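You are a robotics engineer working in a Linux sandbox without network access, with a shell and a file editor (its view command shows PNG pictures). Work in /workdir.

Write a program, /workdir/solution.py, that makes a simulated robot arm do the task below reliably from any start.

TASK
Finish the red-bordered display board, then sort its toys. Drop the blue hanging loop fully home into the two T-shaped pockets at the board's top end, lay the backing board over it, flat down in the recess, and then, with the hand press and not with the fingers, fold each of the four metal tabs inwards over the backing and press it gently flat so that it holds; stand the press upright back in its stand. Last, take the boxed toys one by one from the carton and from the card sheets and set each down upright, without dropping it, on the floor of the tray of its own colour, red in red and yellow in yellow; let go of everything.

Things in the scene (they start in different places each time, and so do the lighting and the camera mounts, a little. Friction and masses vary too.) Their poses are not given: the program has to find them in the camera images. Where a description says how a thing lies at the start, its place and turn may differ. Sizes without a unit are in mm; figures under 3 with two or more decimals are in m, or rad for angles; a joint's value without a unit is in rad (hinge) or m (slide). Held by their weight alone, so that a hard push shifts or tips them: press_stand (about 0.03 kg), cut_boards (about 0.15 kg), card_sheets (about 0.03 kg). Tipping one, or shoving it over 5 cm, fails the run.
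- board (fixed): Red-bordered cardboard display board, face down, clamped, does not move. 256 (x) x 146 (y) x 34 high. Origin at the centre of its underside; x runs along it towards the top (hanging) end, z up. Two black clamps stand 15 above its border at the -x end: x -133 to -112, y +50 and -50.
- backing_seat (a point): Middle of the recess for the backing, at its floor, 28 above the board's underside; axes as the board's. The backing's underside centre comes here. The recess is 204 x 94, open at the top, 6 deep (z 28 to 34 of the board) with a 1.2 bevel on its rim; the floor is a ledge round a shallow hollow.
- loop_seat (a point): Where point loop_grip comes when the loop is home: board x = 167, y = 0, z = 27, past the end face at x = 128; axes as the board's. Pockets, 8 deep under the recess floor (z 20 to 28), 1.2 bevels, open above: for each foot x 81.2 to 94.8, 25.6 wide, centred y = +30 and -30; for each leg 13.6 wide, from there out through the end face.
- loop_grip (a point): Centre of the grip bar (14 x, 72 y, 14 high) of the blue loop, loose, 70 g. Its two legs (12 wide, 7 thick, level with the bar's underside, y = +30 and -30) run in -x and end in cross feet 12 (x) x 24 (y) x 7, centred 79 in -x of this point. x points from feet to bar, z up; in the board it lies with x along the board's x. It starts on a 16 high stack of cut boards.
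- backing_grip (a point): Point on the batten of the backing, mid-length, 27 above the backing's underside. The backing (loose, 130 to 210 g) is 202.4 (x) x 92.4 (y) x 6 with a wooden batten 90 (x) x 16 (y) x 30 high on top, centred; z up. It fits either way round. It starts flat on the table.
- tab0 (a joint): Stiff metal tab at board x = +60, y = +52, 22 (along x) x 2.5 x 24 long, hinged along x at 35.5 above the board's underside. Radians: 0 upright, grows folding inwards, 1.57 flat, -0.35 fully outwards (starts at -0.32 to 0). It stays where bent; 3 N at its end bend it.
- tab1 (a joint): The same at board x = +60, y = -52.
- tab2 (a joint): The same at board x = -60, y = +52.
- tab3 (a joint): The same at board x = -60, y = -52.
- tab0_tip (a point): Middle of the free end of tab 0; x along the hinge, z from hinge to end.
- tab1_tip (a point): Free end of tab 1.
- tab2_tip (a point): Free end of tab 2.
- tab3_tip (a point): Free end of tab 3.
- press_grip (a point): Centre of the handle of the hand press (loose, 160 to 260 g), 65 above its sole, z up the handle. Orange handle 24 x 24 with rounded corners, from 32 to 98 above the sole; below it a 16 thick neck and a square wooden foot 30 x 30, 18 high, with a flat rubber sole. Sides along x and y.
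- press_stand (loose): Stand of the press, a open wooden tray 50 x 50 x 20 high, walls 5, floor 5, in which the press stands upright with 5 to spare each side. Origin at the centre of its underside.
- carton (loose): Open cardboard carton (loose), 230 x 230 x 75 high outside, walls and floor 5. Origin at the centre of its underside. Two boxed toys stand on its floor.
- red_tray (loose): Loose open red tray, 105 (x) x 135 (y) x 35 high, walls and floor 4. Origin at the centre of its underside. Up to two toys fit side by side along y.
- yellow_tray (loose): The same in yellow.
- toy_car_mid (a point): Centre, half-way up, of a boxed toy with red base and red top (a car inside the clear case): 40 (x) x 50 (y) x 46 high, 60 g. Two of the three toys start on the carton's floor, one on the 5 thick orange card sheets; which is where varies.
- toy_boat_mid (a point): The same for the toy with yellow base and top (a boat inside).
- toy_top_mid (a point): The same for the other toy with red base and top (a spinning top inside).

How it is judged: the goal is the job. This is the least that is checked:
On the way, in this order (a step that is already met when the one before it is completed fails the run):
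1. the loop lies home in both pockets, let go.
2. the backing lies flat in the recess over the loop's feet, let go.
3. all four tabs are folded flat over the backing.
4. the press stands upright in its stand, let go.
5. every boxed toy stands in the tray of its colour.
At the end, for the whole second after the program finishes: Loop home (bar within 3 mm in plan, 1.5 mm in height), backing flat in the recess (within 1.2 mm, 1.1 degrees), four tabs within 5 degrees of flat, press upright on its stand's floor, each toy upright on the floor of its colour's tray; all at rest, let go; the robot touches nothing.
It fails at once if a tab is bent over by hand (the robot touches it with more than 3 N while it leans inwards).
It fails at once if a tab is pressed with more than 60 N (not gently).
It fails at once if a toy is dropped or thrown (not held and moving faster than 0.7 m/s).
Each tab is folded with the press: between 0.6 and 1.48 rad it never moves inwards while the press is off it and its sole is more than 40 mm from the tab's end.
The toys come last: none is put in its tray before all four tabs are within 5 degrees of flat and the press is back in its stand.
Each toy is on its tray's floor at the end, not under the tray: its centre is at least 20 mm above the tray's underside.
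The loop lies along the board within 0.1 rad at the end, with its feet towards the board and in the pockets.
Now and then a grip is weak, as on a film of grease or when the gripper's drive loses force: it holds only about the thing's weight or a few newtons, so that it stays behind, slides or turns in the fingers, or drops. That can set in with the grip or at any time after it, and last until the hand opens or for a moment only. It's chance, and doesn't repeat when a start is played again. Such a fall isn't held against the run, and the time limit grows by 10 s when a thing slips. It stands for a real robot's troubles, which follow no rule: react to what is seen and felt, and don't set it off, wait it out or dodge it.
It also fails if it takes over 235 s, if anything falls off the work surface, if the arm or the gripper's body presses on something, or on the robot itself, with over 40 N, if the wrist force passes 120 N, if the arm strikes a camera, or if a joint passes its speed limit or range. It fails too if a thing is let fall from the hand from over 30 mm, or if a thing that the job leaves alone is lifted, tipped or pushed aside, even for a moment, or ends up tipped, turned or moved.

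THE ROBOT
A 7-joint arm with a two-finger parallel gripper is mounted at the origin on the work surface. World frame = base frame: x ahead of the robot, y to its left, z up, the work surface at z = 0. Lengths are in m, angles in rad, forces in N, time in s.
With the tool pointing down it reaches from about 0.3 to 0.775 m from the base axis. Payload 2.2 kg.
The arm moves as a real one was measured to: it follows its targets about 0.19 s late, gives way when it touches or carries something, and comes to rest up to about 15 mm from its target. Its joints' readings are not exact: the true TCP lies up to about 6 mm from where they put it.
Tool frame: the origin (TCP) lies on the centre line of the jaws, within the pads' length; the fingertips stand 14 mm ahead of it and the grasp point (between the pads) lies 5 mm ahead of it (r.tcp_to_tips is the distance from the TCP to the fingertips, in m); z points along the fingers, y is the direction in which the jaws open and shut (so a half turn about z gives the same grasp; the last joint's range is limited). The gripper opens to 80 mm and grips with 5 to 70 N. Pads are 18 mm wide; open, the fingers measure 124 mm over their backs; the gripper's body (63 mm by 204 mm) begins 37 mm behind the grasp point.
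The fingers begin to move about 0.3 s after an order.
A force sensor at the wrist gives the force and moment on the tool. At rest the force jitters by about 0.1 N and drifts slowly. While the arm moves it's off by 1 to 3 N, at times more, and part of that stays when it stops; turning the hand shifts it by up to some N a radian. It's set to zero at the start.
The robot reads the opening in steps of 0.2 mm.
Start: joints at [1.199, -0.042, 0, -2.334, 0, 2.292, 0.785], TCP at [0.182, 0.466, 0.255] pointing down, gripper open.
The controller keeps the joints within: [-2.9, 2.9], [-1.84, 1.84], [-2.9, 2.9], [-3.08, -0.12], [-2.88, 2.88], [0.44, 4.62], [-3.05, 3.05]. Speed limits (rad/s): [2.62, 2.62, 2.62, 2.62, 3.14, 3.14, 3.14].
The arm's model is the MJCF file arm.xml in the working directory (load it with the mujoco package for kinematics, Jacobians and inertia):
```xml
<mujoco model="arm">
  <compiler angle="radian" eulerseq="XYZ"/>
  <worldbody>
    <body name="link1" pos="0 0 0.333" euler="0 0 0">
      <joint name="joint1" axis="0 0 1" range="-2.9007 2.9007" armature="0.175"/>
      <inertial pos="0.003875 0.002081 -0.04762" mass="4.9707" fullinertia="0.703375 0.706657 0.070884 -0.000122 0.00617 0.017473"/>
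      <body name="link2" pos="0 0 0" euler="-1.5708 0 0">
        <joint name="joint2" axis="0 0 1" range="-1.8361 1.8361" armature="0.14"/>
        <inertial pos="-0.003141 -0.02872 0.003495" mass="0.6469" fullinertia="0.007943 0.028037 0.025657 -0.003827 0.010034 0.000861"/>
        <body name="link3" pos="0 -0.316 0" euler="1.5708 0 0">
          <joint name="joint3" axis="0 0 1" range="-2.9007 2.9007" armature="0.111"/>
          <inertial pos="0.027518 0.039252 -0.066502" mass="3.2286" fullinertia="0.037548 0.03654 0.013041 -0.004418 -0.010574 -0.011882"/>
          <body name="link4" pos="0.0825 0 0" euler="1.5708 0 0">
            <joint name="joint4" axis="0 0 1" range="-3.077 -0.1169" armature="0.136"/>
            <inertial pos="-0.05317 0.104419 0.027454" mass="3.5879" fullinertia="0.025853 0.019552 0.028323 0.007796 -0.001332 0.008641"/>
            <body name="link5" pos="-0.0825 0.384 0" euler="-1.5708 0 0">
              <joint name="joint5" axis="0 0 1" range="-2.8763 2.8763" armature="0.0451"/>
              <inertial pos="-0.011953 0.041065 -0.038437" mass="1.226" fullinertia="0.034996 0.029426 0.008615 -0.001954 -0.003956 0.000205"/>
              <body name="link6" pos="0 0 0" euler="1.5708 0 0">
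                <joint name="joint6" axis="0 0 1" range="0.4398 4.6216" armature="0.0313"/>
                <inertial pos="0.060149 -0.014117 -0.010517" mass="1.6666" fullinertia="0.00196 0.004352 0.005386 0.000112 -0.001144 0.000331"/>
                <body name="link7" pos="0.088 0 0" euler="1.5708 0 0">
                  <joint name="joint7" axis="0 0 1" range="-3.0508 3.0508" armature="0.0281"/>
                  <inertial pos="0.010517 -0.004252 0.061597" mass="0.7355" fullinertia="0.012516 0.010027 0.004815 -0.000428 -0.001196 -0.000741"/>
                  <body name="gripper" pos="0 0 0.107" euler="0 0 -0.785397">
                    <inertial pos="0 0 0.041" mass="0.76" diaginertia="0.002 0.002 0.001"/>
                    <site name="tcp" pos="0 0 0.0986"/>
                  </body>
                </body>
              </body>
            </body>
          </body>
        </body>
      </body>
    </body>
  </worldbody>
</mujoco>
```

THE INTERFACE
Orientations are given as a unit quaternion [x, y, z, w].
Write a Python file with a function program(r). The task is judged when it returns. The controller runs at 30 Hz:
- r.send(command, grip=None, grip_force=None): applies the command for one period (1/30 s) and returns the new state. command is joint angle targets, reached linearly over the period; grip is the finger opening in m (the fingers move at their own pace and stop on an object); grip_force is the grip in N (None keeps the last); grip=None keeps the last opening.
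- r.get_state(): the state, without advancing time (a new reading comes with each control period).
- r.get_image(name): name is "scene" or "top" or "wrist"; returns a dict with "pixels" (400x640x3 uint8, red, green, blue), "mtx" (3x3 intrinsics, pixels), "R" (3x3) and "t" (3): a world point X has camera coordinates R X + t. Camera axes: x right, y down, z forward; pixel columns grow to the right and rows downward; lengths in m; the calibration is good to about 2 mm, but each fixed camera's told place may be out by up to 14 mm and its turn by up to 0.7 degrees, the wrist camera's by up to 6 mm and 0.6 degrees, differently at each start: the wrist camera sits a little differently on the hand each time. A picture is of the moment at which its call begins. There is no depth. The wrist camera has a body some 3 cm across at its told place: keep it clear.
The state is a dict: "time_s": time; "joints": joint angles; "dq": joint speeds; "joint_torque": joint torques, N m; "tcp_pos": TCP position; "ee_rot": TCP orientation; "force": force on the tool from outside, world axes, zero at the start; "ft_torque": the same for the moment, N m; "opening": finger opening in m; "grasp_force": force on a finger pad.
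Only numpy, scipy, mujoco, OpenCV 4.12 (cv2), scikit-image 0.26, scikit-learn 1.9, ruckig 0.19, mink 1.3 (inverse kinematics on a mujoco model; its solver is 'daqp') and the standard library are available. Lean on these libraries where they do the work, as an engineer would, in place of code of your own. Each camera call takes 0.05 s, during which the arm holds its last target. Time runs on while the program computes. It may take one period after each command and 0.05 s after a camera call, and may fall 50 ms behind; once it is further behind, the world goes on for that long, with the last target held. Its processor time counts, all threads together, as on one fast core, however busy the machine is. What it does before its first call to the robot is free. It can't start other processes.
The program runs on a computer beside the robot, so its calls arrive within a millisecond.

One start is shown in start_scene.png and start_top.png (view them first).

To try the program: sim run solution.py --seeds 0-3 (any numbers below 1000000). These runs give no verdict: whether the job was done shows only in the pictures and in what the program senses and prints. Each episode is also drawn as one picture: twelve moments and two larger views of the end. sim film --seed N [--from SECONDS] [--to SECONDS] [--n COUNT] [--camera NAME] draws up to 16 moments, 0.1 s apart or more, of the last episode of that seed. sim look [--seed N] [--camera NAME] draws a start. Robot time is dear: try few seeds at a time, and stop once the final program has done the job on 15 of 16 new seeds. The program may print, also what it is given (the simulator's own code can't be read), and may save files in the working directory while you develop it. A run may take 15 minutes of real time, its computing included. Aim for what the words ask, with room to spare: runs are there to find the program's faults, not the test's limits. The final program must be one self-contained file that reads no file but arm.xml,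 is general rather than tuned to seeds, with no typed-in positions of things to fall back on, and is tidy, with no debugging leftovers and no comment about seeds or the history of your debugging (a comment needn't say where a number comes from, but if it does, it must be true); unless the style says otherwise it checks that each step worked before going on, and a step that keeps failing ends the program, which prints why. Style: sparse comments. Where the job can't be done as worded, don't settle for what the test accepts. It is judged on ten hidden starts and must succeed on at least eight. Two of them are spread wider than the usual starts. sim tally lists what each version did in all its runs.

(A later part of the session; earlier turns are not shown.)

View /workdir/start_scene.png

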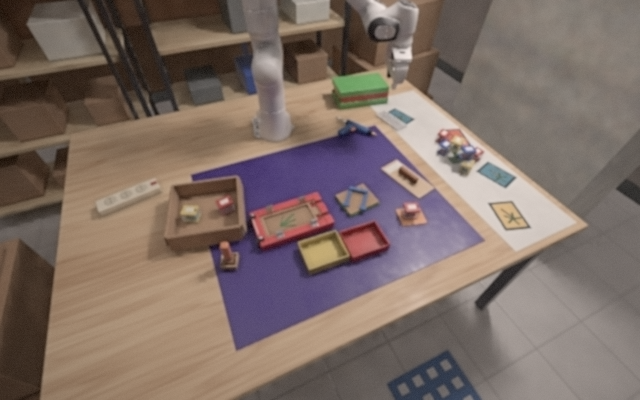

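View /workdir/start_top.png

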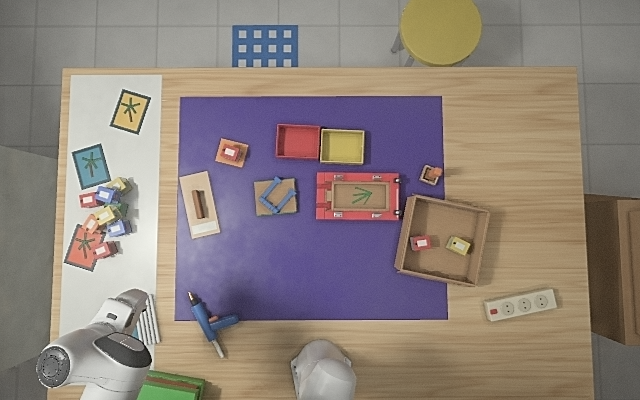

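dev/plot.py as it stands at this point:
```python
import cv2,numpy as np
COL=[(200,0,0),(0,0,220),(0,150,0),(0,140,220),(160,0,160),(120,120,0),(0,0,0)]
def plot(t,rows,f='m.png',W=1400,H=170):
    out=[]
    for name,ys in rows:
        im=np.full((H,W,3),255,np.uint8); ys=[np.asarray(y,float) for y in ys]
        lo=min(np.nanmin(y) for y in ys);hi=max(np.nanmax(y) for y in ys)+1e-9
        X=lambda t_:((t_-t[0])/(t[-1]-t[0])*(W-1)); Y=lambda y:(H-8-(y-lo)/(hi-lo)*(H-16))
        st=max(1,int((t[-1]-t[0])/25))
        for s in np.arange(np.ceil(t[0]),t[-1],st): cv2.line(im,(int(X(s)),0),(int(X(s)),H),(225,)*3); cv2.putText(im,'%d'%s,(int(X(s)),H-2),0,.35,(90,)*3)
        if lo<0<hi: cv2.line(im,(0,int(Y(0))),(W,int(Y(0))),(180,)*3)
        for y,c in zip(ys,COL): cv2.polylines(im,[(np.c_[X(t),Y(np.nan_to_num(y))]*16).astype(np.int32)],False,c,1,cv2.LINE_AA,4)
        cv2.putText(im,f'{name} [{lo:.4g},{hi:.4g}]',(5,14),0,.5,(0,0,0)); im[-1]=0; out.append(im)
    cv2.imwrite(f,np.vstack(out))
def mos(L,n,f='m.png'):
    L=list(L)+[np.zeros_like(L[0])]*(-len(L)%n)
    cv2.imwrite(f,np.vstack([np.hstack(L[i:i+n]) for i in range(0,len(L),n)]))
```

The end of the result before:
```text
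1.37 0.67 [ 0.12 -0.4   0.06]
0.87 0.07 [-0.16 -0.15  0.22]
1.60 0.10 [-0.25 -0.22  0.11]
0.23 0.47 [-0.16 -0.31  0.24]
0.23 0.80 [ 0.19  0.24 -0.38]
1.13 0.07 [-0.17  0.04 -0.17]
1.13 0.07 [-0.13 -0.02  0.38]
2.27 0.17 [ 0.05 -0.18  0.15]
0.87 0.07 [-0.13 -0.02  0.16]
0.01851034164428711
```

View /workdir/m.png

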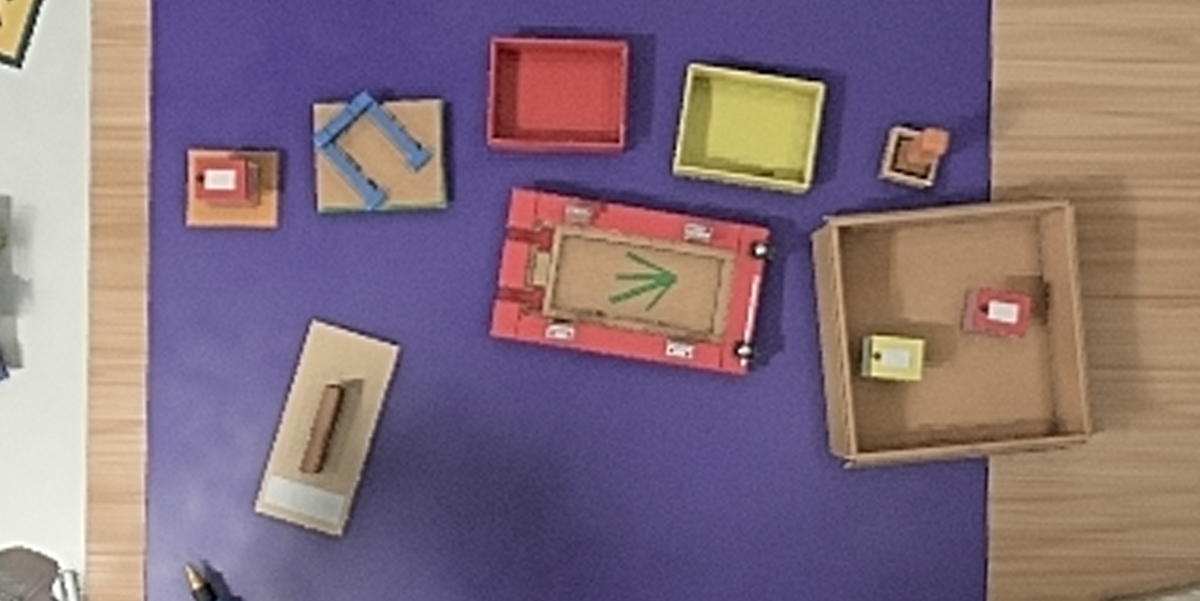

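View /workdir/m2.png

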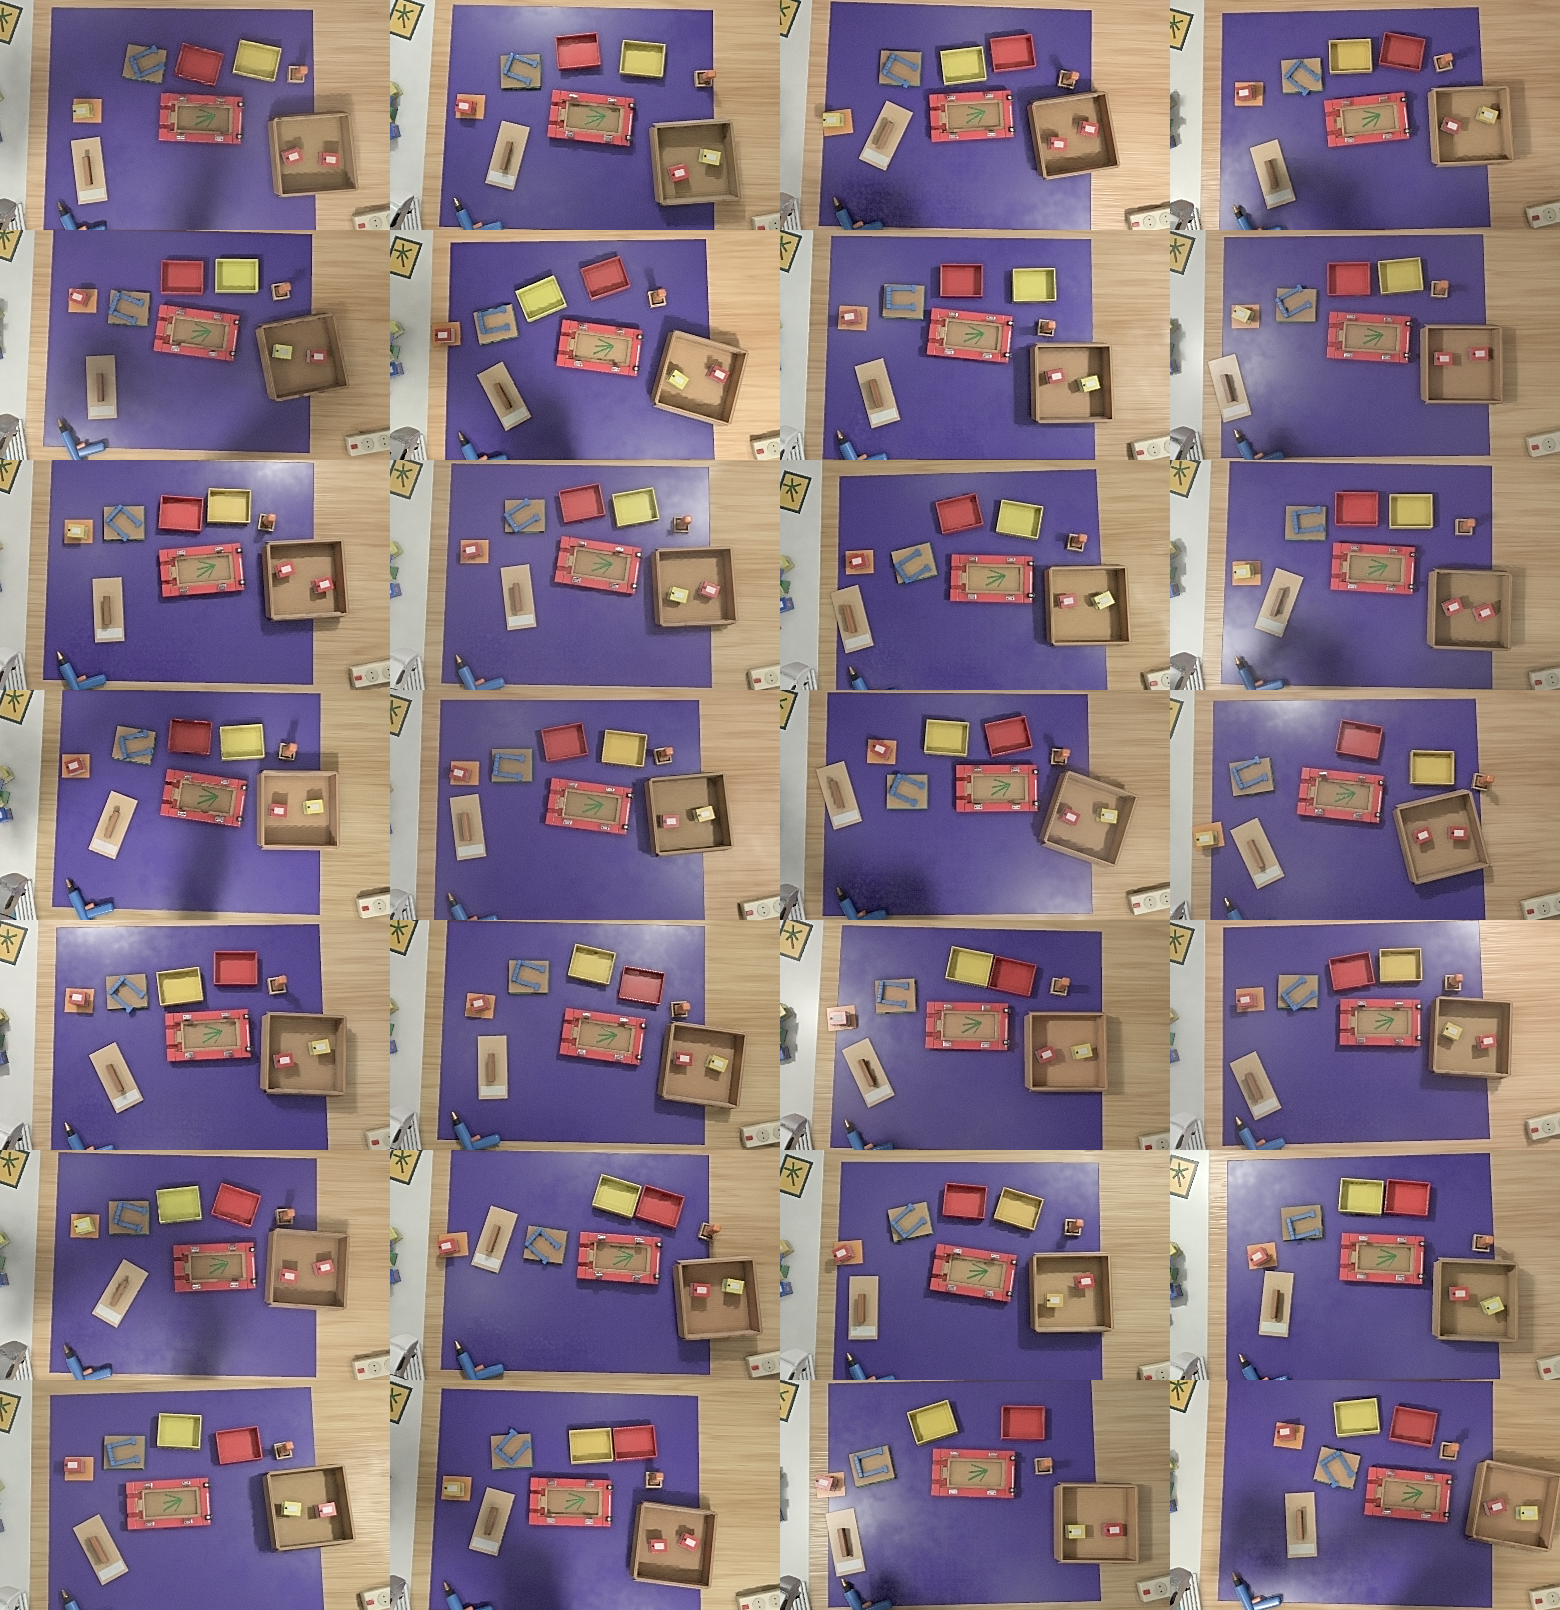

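```bash
cd /workdir; cat > dev/ex2_body.py <<'E'
import pickle
def program(r):
    log=[];ims=[]
    send=r.send
    class W:
        get_state=r.get_state
        def send(s,c,**k):
            st=send(c,**k); log.append((c,st,a.refs[2].copy())); return st
    a=Arm(W())
    def snap(n,tag=''):
        s=r.get_state(); im=r.get_image(n); im['s']=s; im['n']=n; im['tag']=tag; ims.append(im); return im
    snap('top'); im=snap('wrist')
    C=np.eye(4);C[:3,:3]=im['R'];C[:3,3]=im['t']; M=inv(a.pose)@inv(C)
    def view(p,d,yaw,tilt=(0,0),tag=''):
        T=hand((0,0,0),yaw,tilt); T[:3,3]=np.array(p)-apply(T@M,[0,0.0,d])
        t0=a.time;a.move(T);t1=a.time;a.settle();print(tag,'%.2f %.2f'%(t1-t0,a.time-t1),np.round(T[:3,3],3),np.round((a.pose-T)[:3,3]*1e3,2),np.round(a.state['force'],1)); snap('wrist',tag)
    view((.37,.27,0),.3,0,tag='backing'); view((.37,.27,0),.27,1.3,tag='backing')
    view((.62,.38,.03),.2,0.3,tag='toy'); view((.655,.235,.02),.22,0.3,tag='loop');view((.655,.235,.02),.2,-.8,tag='loop')
    b=(.52,-.03,.03)
    for d,y,t in [(.3,-.15,(0,0)),(.22,-.15,(0,0)),(.28,-1.7,(0,0)),(.28,-.15,(.35,0)),(.28,-.15,(-.35,0)),(.28,-.15,(0,.3)),(.28,-.15,(0,-.35)),(.28,1.4,(0,0)),(.28,3,(0,0)),(.2,3,(0,0)),(.28,3,(0,0)),(.42,3,(0,0)),(.28,3,(0,0)),(.2,1.4,(0,0))]:
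        view(b,d,y,t,'board')
    view((.705,.04,.03),.25,0,tag='red');view((.67,-.15,.03),.25,0,tag='yellow')
    view((.645,-.31,.05),.22,0,tag='press');view((.645,-.31,.05),.22,-1.57,tag='press')
    view((.465,-.355,.05),.33,0,tag='carton');view((.445,-.3,.05),.2,0,tag='toy');view((.49,-.4,.05),.2,-1.57,tag='toy')
    pickle.dump((log,ims),open('data/ex2.pkl','wb'))
E
cat dev/p_arm.py dev/ex2_body.py > dev/ex2.py; sim run dev/ex2.py --seeds 0; python dev/a2.py data/ex2.pkl | sed -n 8,10p; cp m.png m3.png; cat > dev/v2.py <<'E'
import pickle,cv2,numpy as np
from plot import *
log,ims=pickle.load(open('data/ex2.pkl','rb'))
mos([i['pixels'][...,::-1] for i in ims[2:] if i['tag']!='board'],3,'m2.png')
t=np.array([l[1]['time_s'] for l in log]);E=np.array([l[1]['joints']-l[2] for l in log])*1e3
plot(t,[(f'j{j+1}',[E[:,j]]) for j in range(7)]+[('F',np.array([l[1]['force'] for l in log]).T)],H=140)
E
python dev/v2.py
```

View /workdir/m.png

View /workdir/m2.png

View /workdir/m3.png

```text
seed 0: stopped at 0.00 s: the program stopped with an error, or used up its computing time (0.0 s)
  peaks (forces smoothed over 0.04 s; joint_speed as a share of its limit): {'wrist_N': 0.0, 'joint_speed': 0.0}
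  printed:
    Traceback (most recent call last):
      File "/workdir/dev/ex2.py", line 216, in program
        a=Arm(W())
      File "/workdir/dev/ex2.py", line 98, in __init__
        self.state = robot.get_state()
                     ~~~~~~~~~~~~~~~^^
    TypeError: make.<locals>.<lambda>() takes 0 positional arguments but 1 was given
1 run
Traceback (most recent call last):
  File "/workdir/dev/a2.py", line 4, in <module>
    log=pickle.load(open(sys.argv[1],'rb'))[0]
                    ~~~~^^^^^^^^^^^^^^^^^^
FileNotFoundError: [Errno 2] No such file or directory: 'data/ex2.pkl'
Traceback (most recent call last):
  File "/workdir/dev/v2.py", line 3, in <module>
    log,ims=pickle.load(open('data/ex2.pkl','rb'))
                        ~~~~^^^^^^^^^^^^^^^^^^^^^
FileNotFoundError: [Errno 2] No such file or directory: 'data/ex2.pkl'
```

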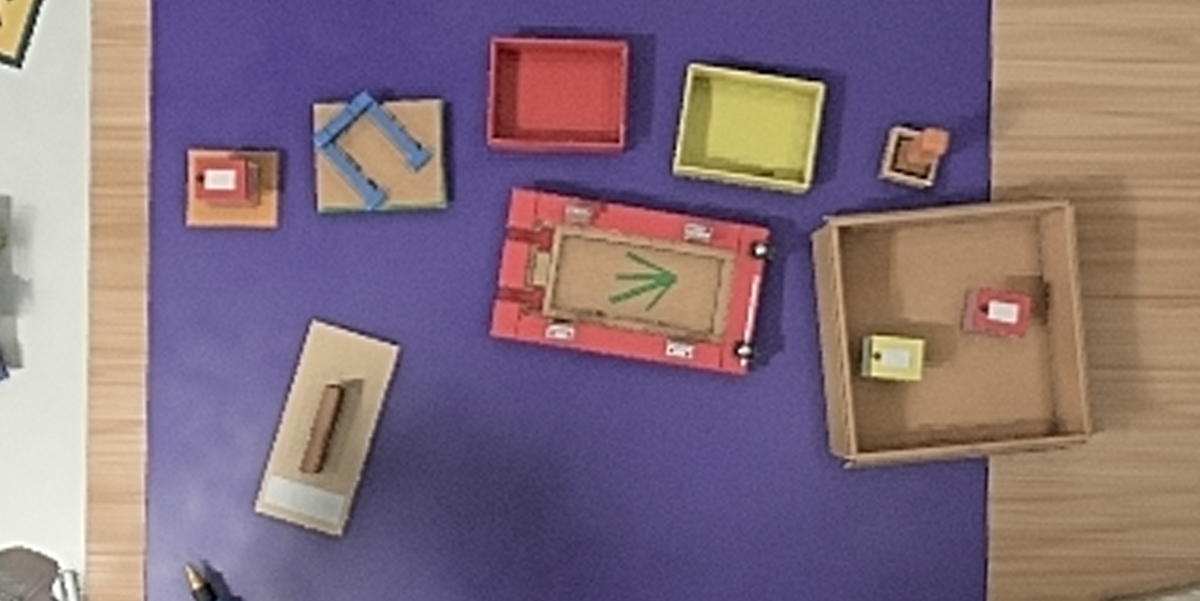

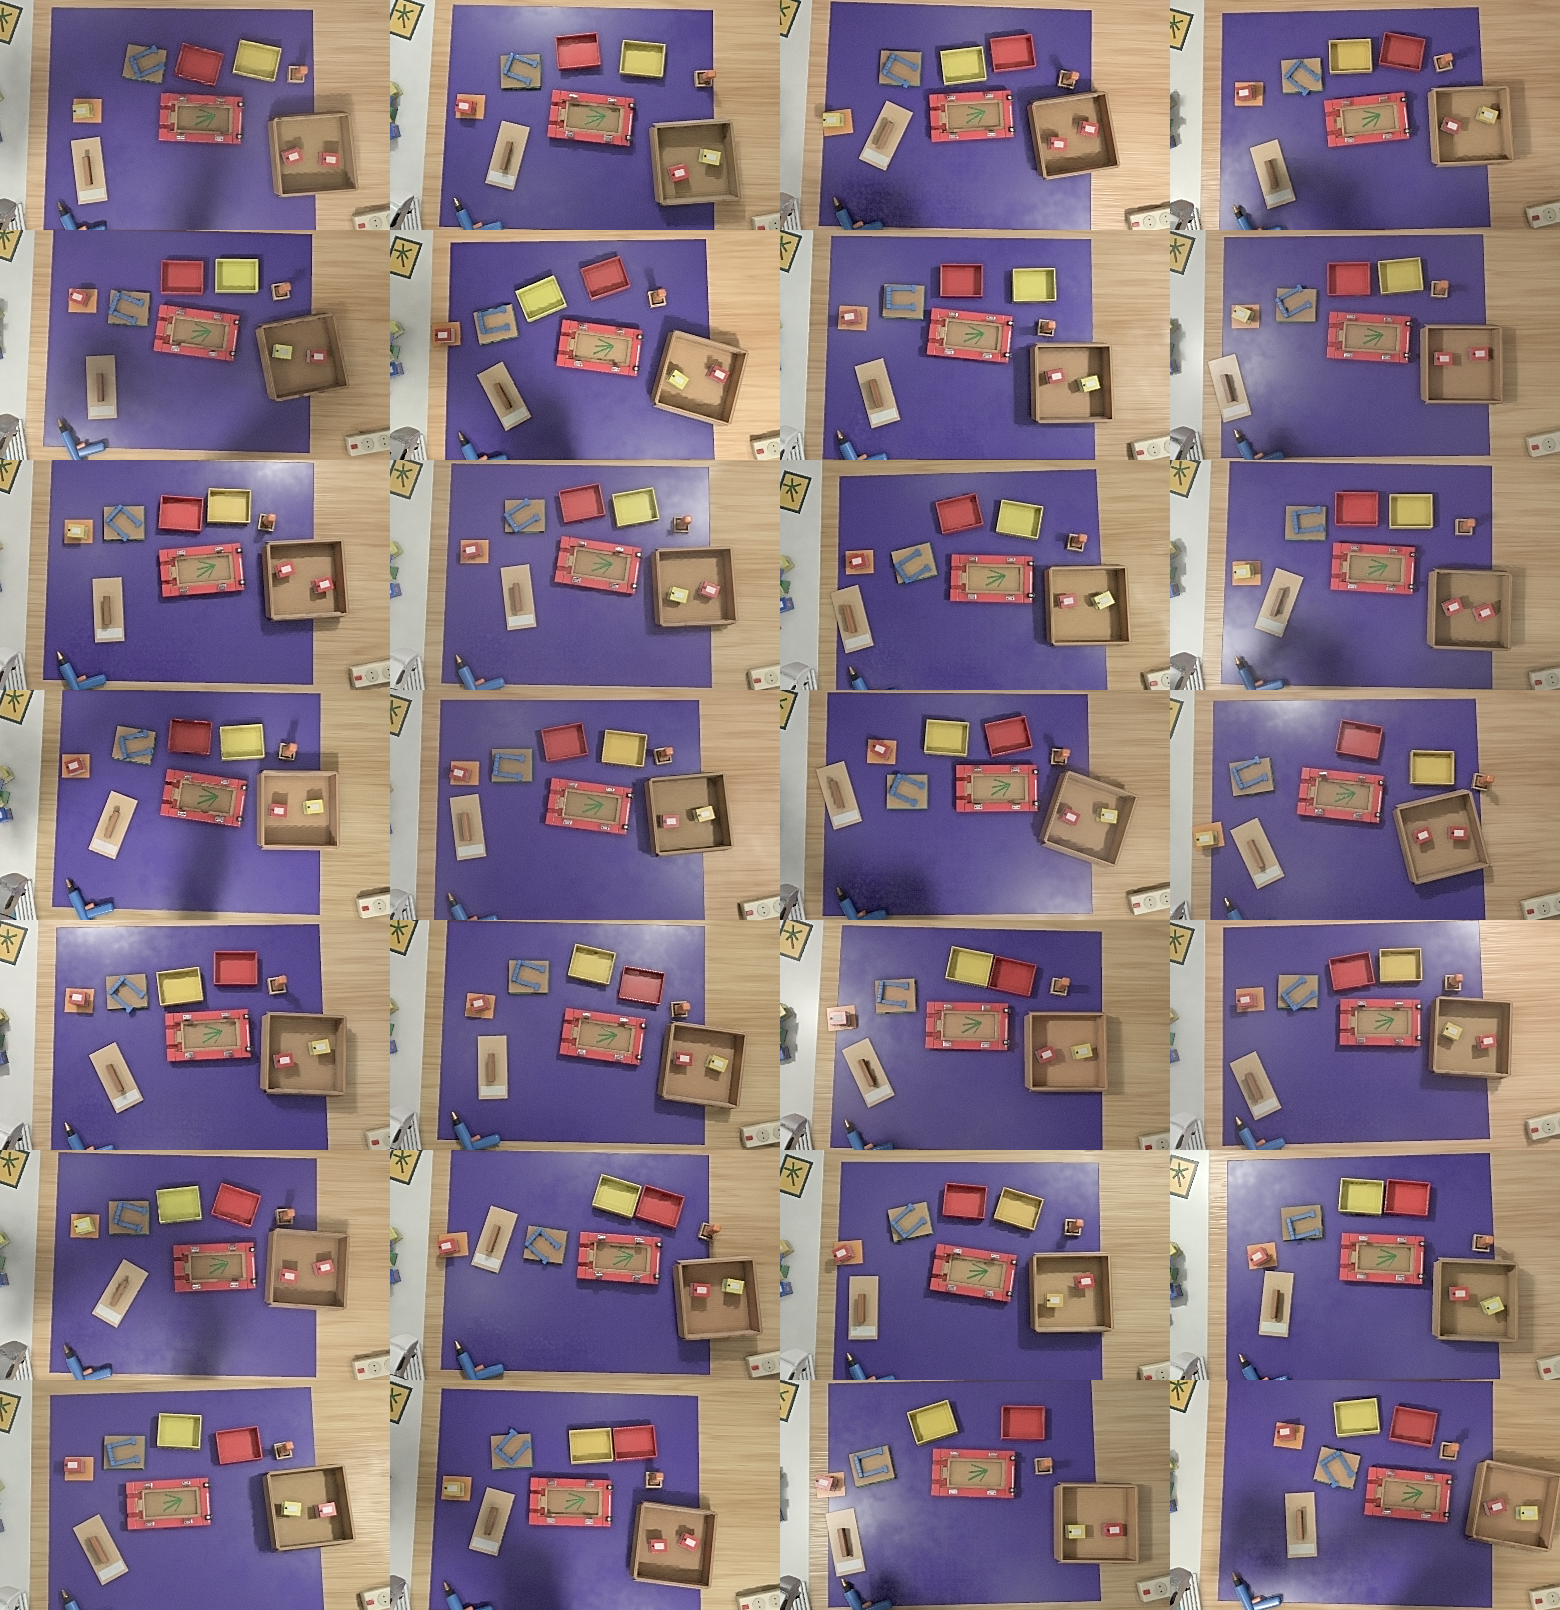

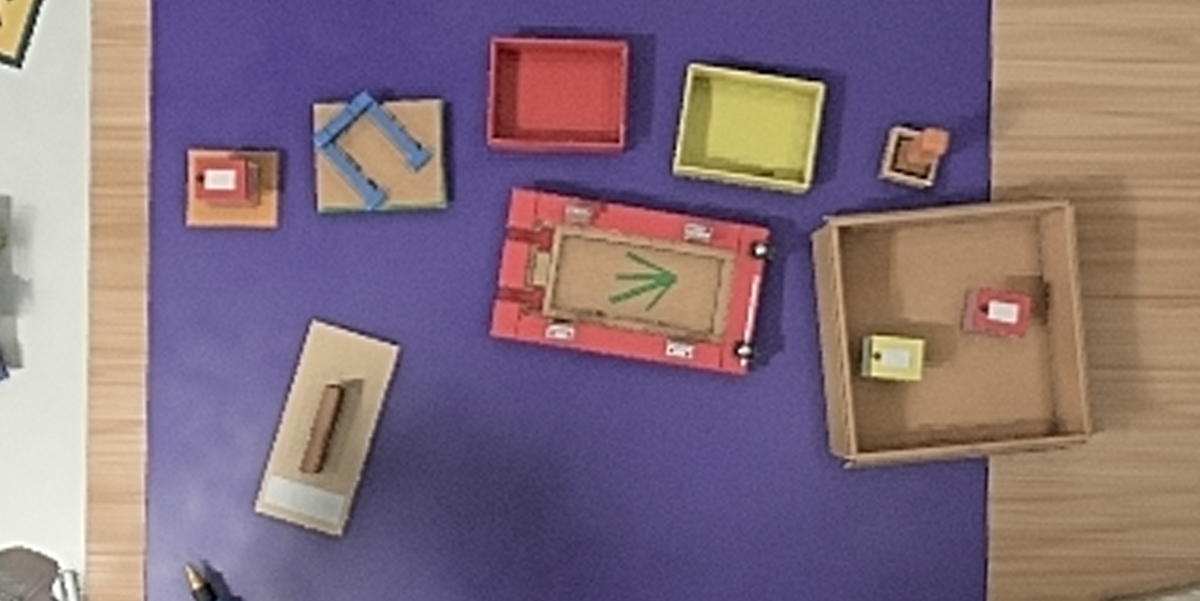

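```bash
cd /workdir; sed -i 's/get_state=r.get_state/get_state=staticmethod(r.get_state)/' dev/ex2_body.py; cat dev/p_arm.py dev/ex2_body.py > dev/ex2.py; sim run dev/ex2.py --seeds 0; python dev/a2.py data/ex2.pkl | sed -n 8,10p; cp m.png m3.png; python dev/v2.py
```

```text
seed 0: ran (45.17 s)
  peaks (forces smoothed over 0.04 s; joint_speed as a share of its limit): {'wrist_N': 2.1, 'joint_speed': 0.63}
  printed:
    backing 1.47 1.00 [0.397 0.261 0.205] [ 0.62 -0.69  0.13] [ 1.1 -0.6 -0.2]
    backing 1.48 0.07 [0.383 0.285 0.176] [ 0.32 -0.12  0.25] [-0.8  0.4 -0.1]
    toy 1.28 0.80 [0.618 0.37  0.14 ] [ 0.16 -0.44  0.08] [ 0.8 -0.2 -0. ]
    loop 0.95 0.60 [0.659 0.227 0.149] [0.23 0.27 0.21] [ 0.8 -0.6 -0.1]
    loop 1.35 0.07 [0.645 0.233 0.13 ] [-0.19  0.07 -0.2 ] [ 0.3 -2.1 -0.3]
    board 1.22 0.57 [ 0.546 -0.043  0.235] [-0.18  0.16  0.43] [ 0.8 -0.9 -0.1]
    board 0.78 0.30 [ 0.52  -0.039  0.159] [-0.32 -0.37  0.  ] [ 1.5 -1.3 -0.1]
    board 1.65 0.07 [ 0.509 -0.05   0.216] [-0.02  0.3  -0.01] [-0.1 -2.4 -0.1]
    board 1.65 0.30 [ 0.53  -0.104  0.202] [-0.02 -0.37  0.14] [ 0.9 -1.7  0.1]
    board 1.32 0.70 [0.549 0.022 0.207] [-0.25  0.42 -0.  ] [ 0.8 -1.4 -0.5]
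    board 0.88 1.00 [ 0.593 -0.05   0.201] [-0.07 -0.81  0.04] [ 0.8 -1.1 -0.4]
    board 1.25 1.00 [ 0.475 -0.032  0.212] [-0.29 -0.05 -0.25] [ 0.7 -0.4  0.2]
    board 1.65 0.30 [ 0.532 -0.011  0.216] [0.26 0.31 0.1 ] [-0.5 -0.1  0.3]
    board 1.68 0.07 [ 0.5   -0.019  0.216] [-0.18 -0.05 -0.16] [-1.3 -1.2  0.1]
    board 0.78 0.23 [ 0.526 -0.022  0.14 ] [-0.3   0.1  -0.28] [-1.2 -1.3 -0.3]
    board 0.78 0.20 [ 0.5   -0.019  0.216] [-0.   -0.27 -0.06] [-1.7 -1.2  0.4]
    board 0.92 0.10 [ 0.456 -0.012  0.348] [-0.15  0.03  0.27] [-1.7 -1.1  0.4]
    board 0.92 0.40 [ 0.5   -0.019  0.216] [-0.31  0.12 -0.18] [-1.6 -0.8 -0.1]
    board 1.68 0.07 [ 0.528 -0.036  0.14 ] [-0.05  0.23  0.2 ] [-0.1  0.1  0.1]
    red 1.55 0.13 [0.716 0.031 0.187] [-0.09  0.18 -0.13] [ 1.6 -0.6 -0. ]
    yellow 1.05 0.57 [ 0.681 -0.159  0.187] [ 0.07 -0.4   0.08] [ 1.1 -0.7  0.4]
    press 0.98 1.00 [ 0.647 -0.319  0.179] [-0.47 -0.57  0.1 ] [ 1.  -1.   0.1]
    press 1.65 0.10 [ 0.636 -0.312  0.179] [-0.19  0.05 -0.12] [ 0.1 -2.   0.1]
    carton 1.65 0.07 [ 0.502 -0.364  0.283] [-0.18 -0.16  0.13] [ 0.5 -0.6  0.6]
    toy 0.92 0.83 [ 0.44  -0.309  0.16 ] [-0.46  0.11 -0.07] [ 1.  -0.9 -0.1]
    toy 1.65 0.13 [ 0.481 -0.395  0.16 ] [0.09 0.15 0.07] [ 0.1 -2.   0.1]
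seed 0 drawn, picture: /workdir/pics/film_3_0.png
1 run
1.75 [ 36.464  28.344  56.388  24.278  35.38   24.673   8.376 387.747  15.031] [  5.641   7.177 -16.818   5.538   4.123   2.031   1.07   35.2     2.061] [ 0.02   0.077  0.024 -0.053 -0.001 -0.061 -0.013] [0.137 0.189 0.104 0.165 0.052 0.101 0.053]
2.0 [ 38.124  29.471  55.797  25.765  35.603  24.766   9.633 414.666  15.549] [ 5.622  7.528  2.553  5.742  3.88   1.83   1.184 35.238  2.007] [ 0.003  0.056  0.013 -0.002 -0.    -0.049 -0.02 ] [0.127 0.138 0.101 0.16  0.033 0.065 0.029]
2.25 [ 39.139  31.479  56.264  26.962  35.857  25.595  10.25  441.482  15.463] [ 5.505  8.015 21.133  5.855  3.626  1.717  1.191 34.728  1.86 ] [-0.012  0.038  0.004  0.046  0.    -0.043 -0.023] [0.169 0.186 0.132 0.21  0.053 0.091 0.063]
```

View /workdir/m.png

View /workdir/m2.png

View /workdir/m3.png

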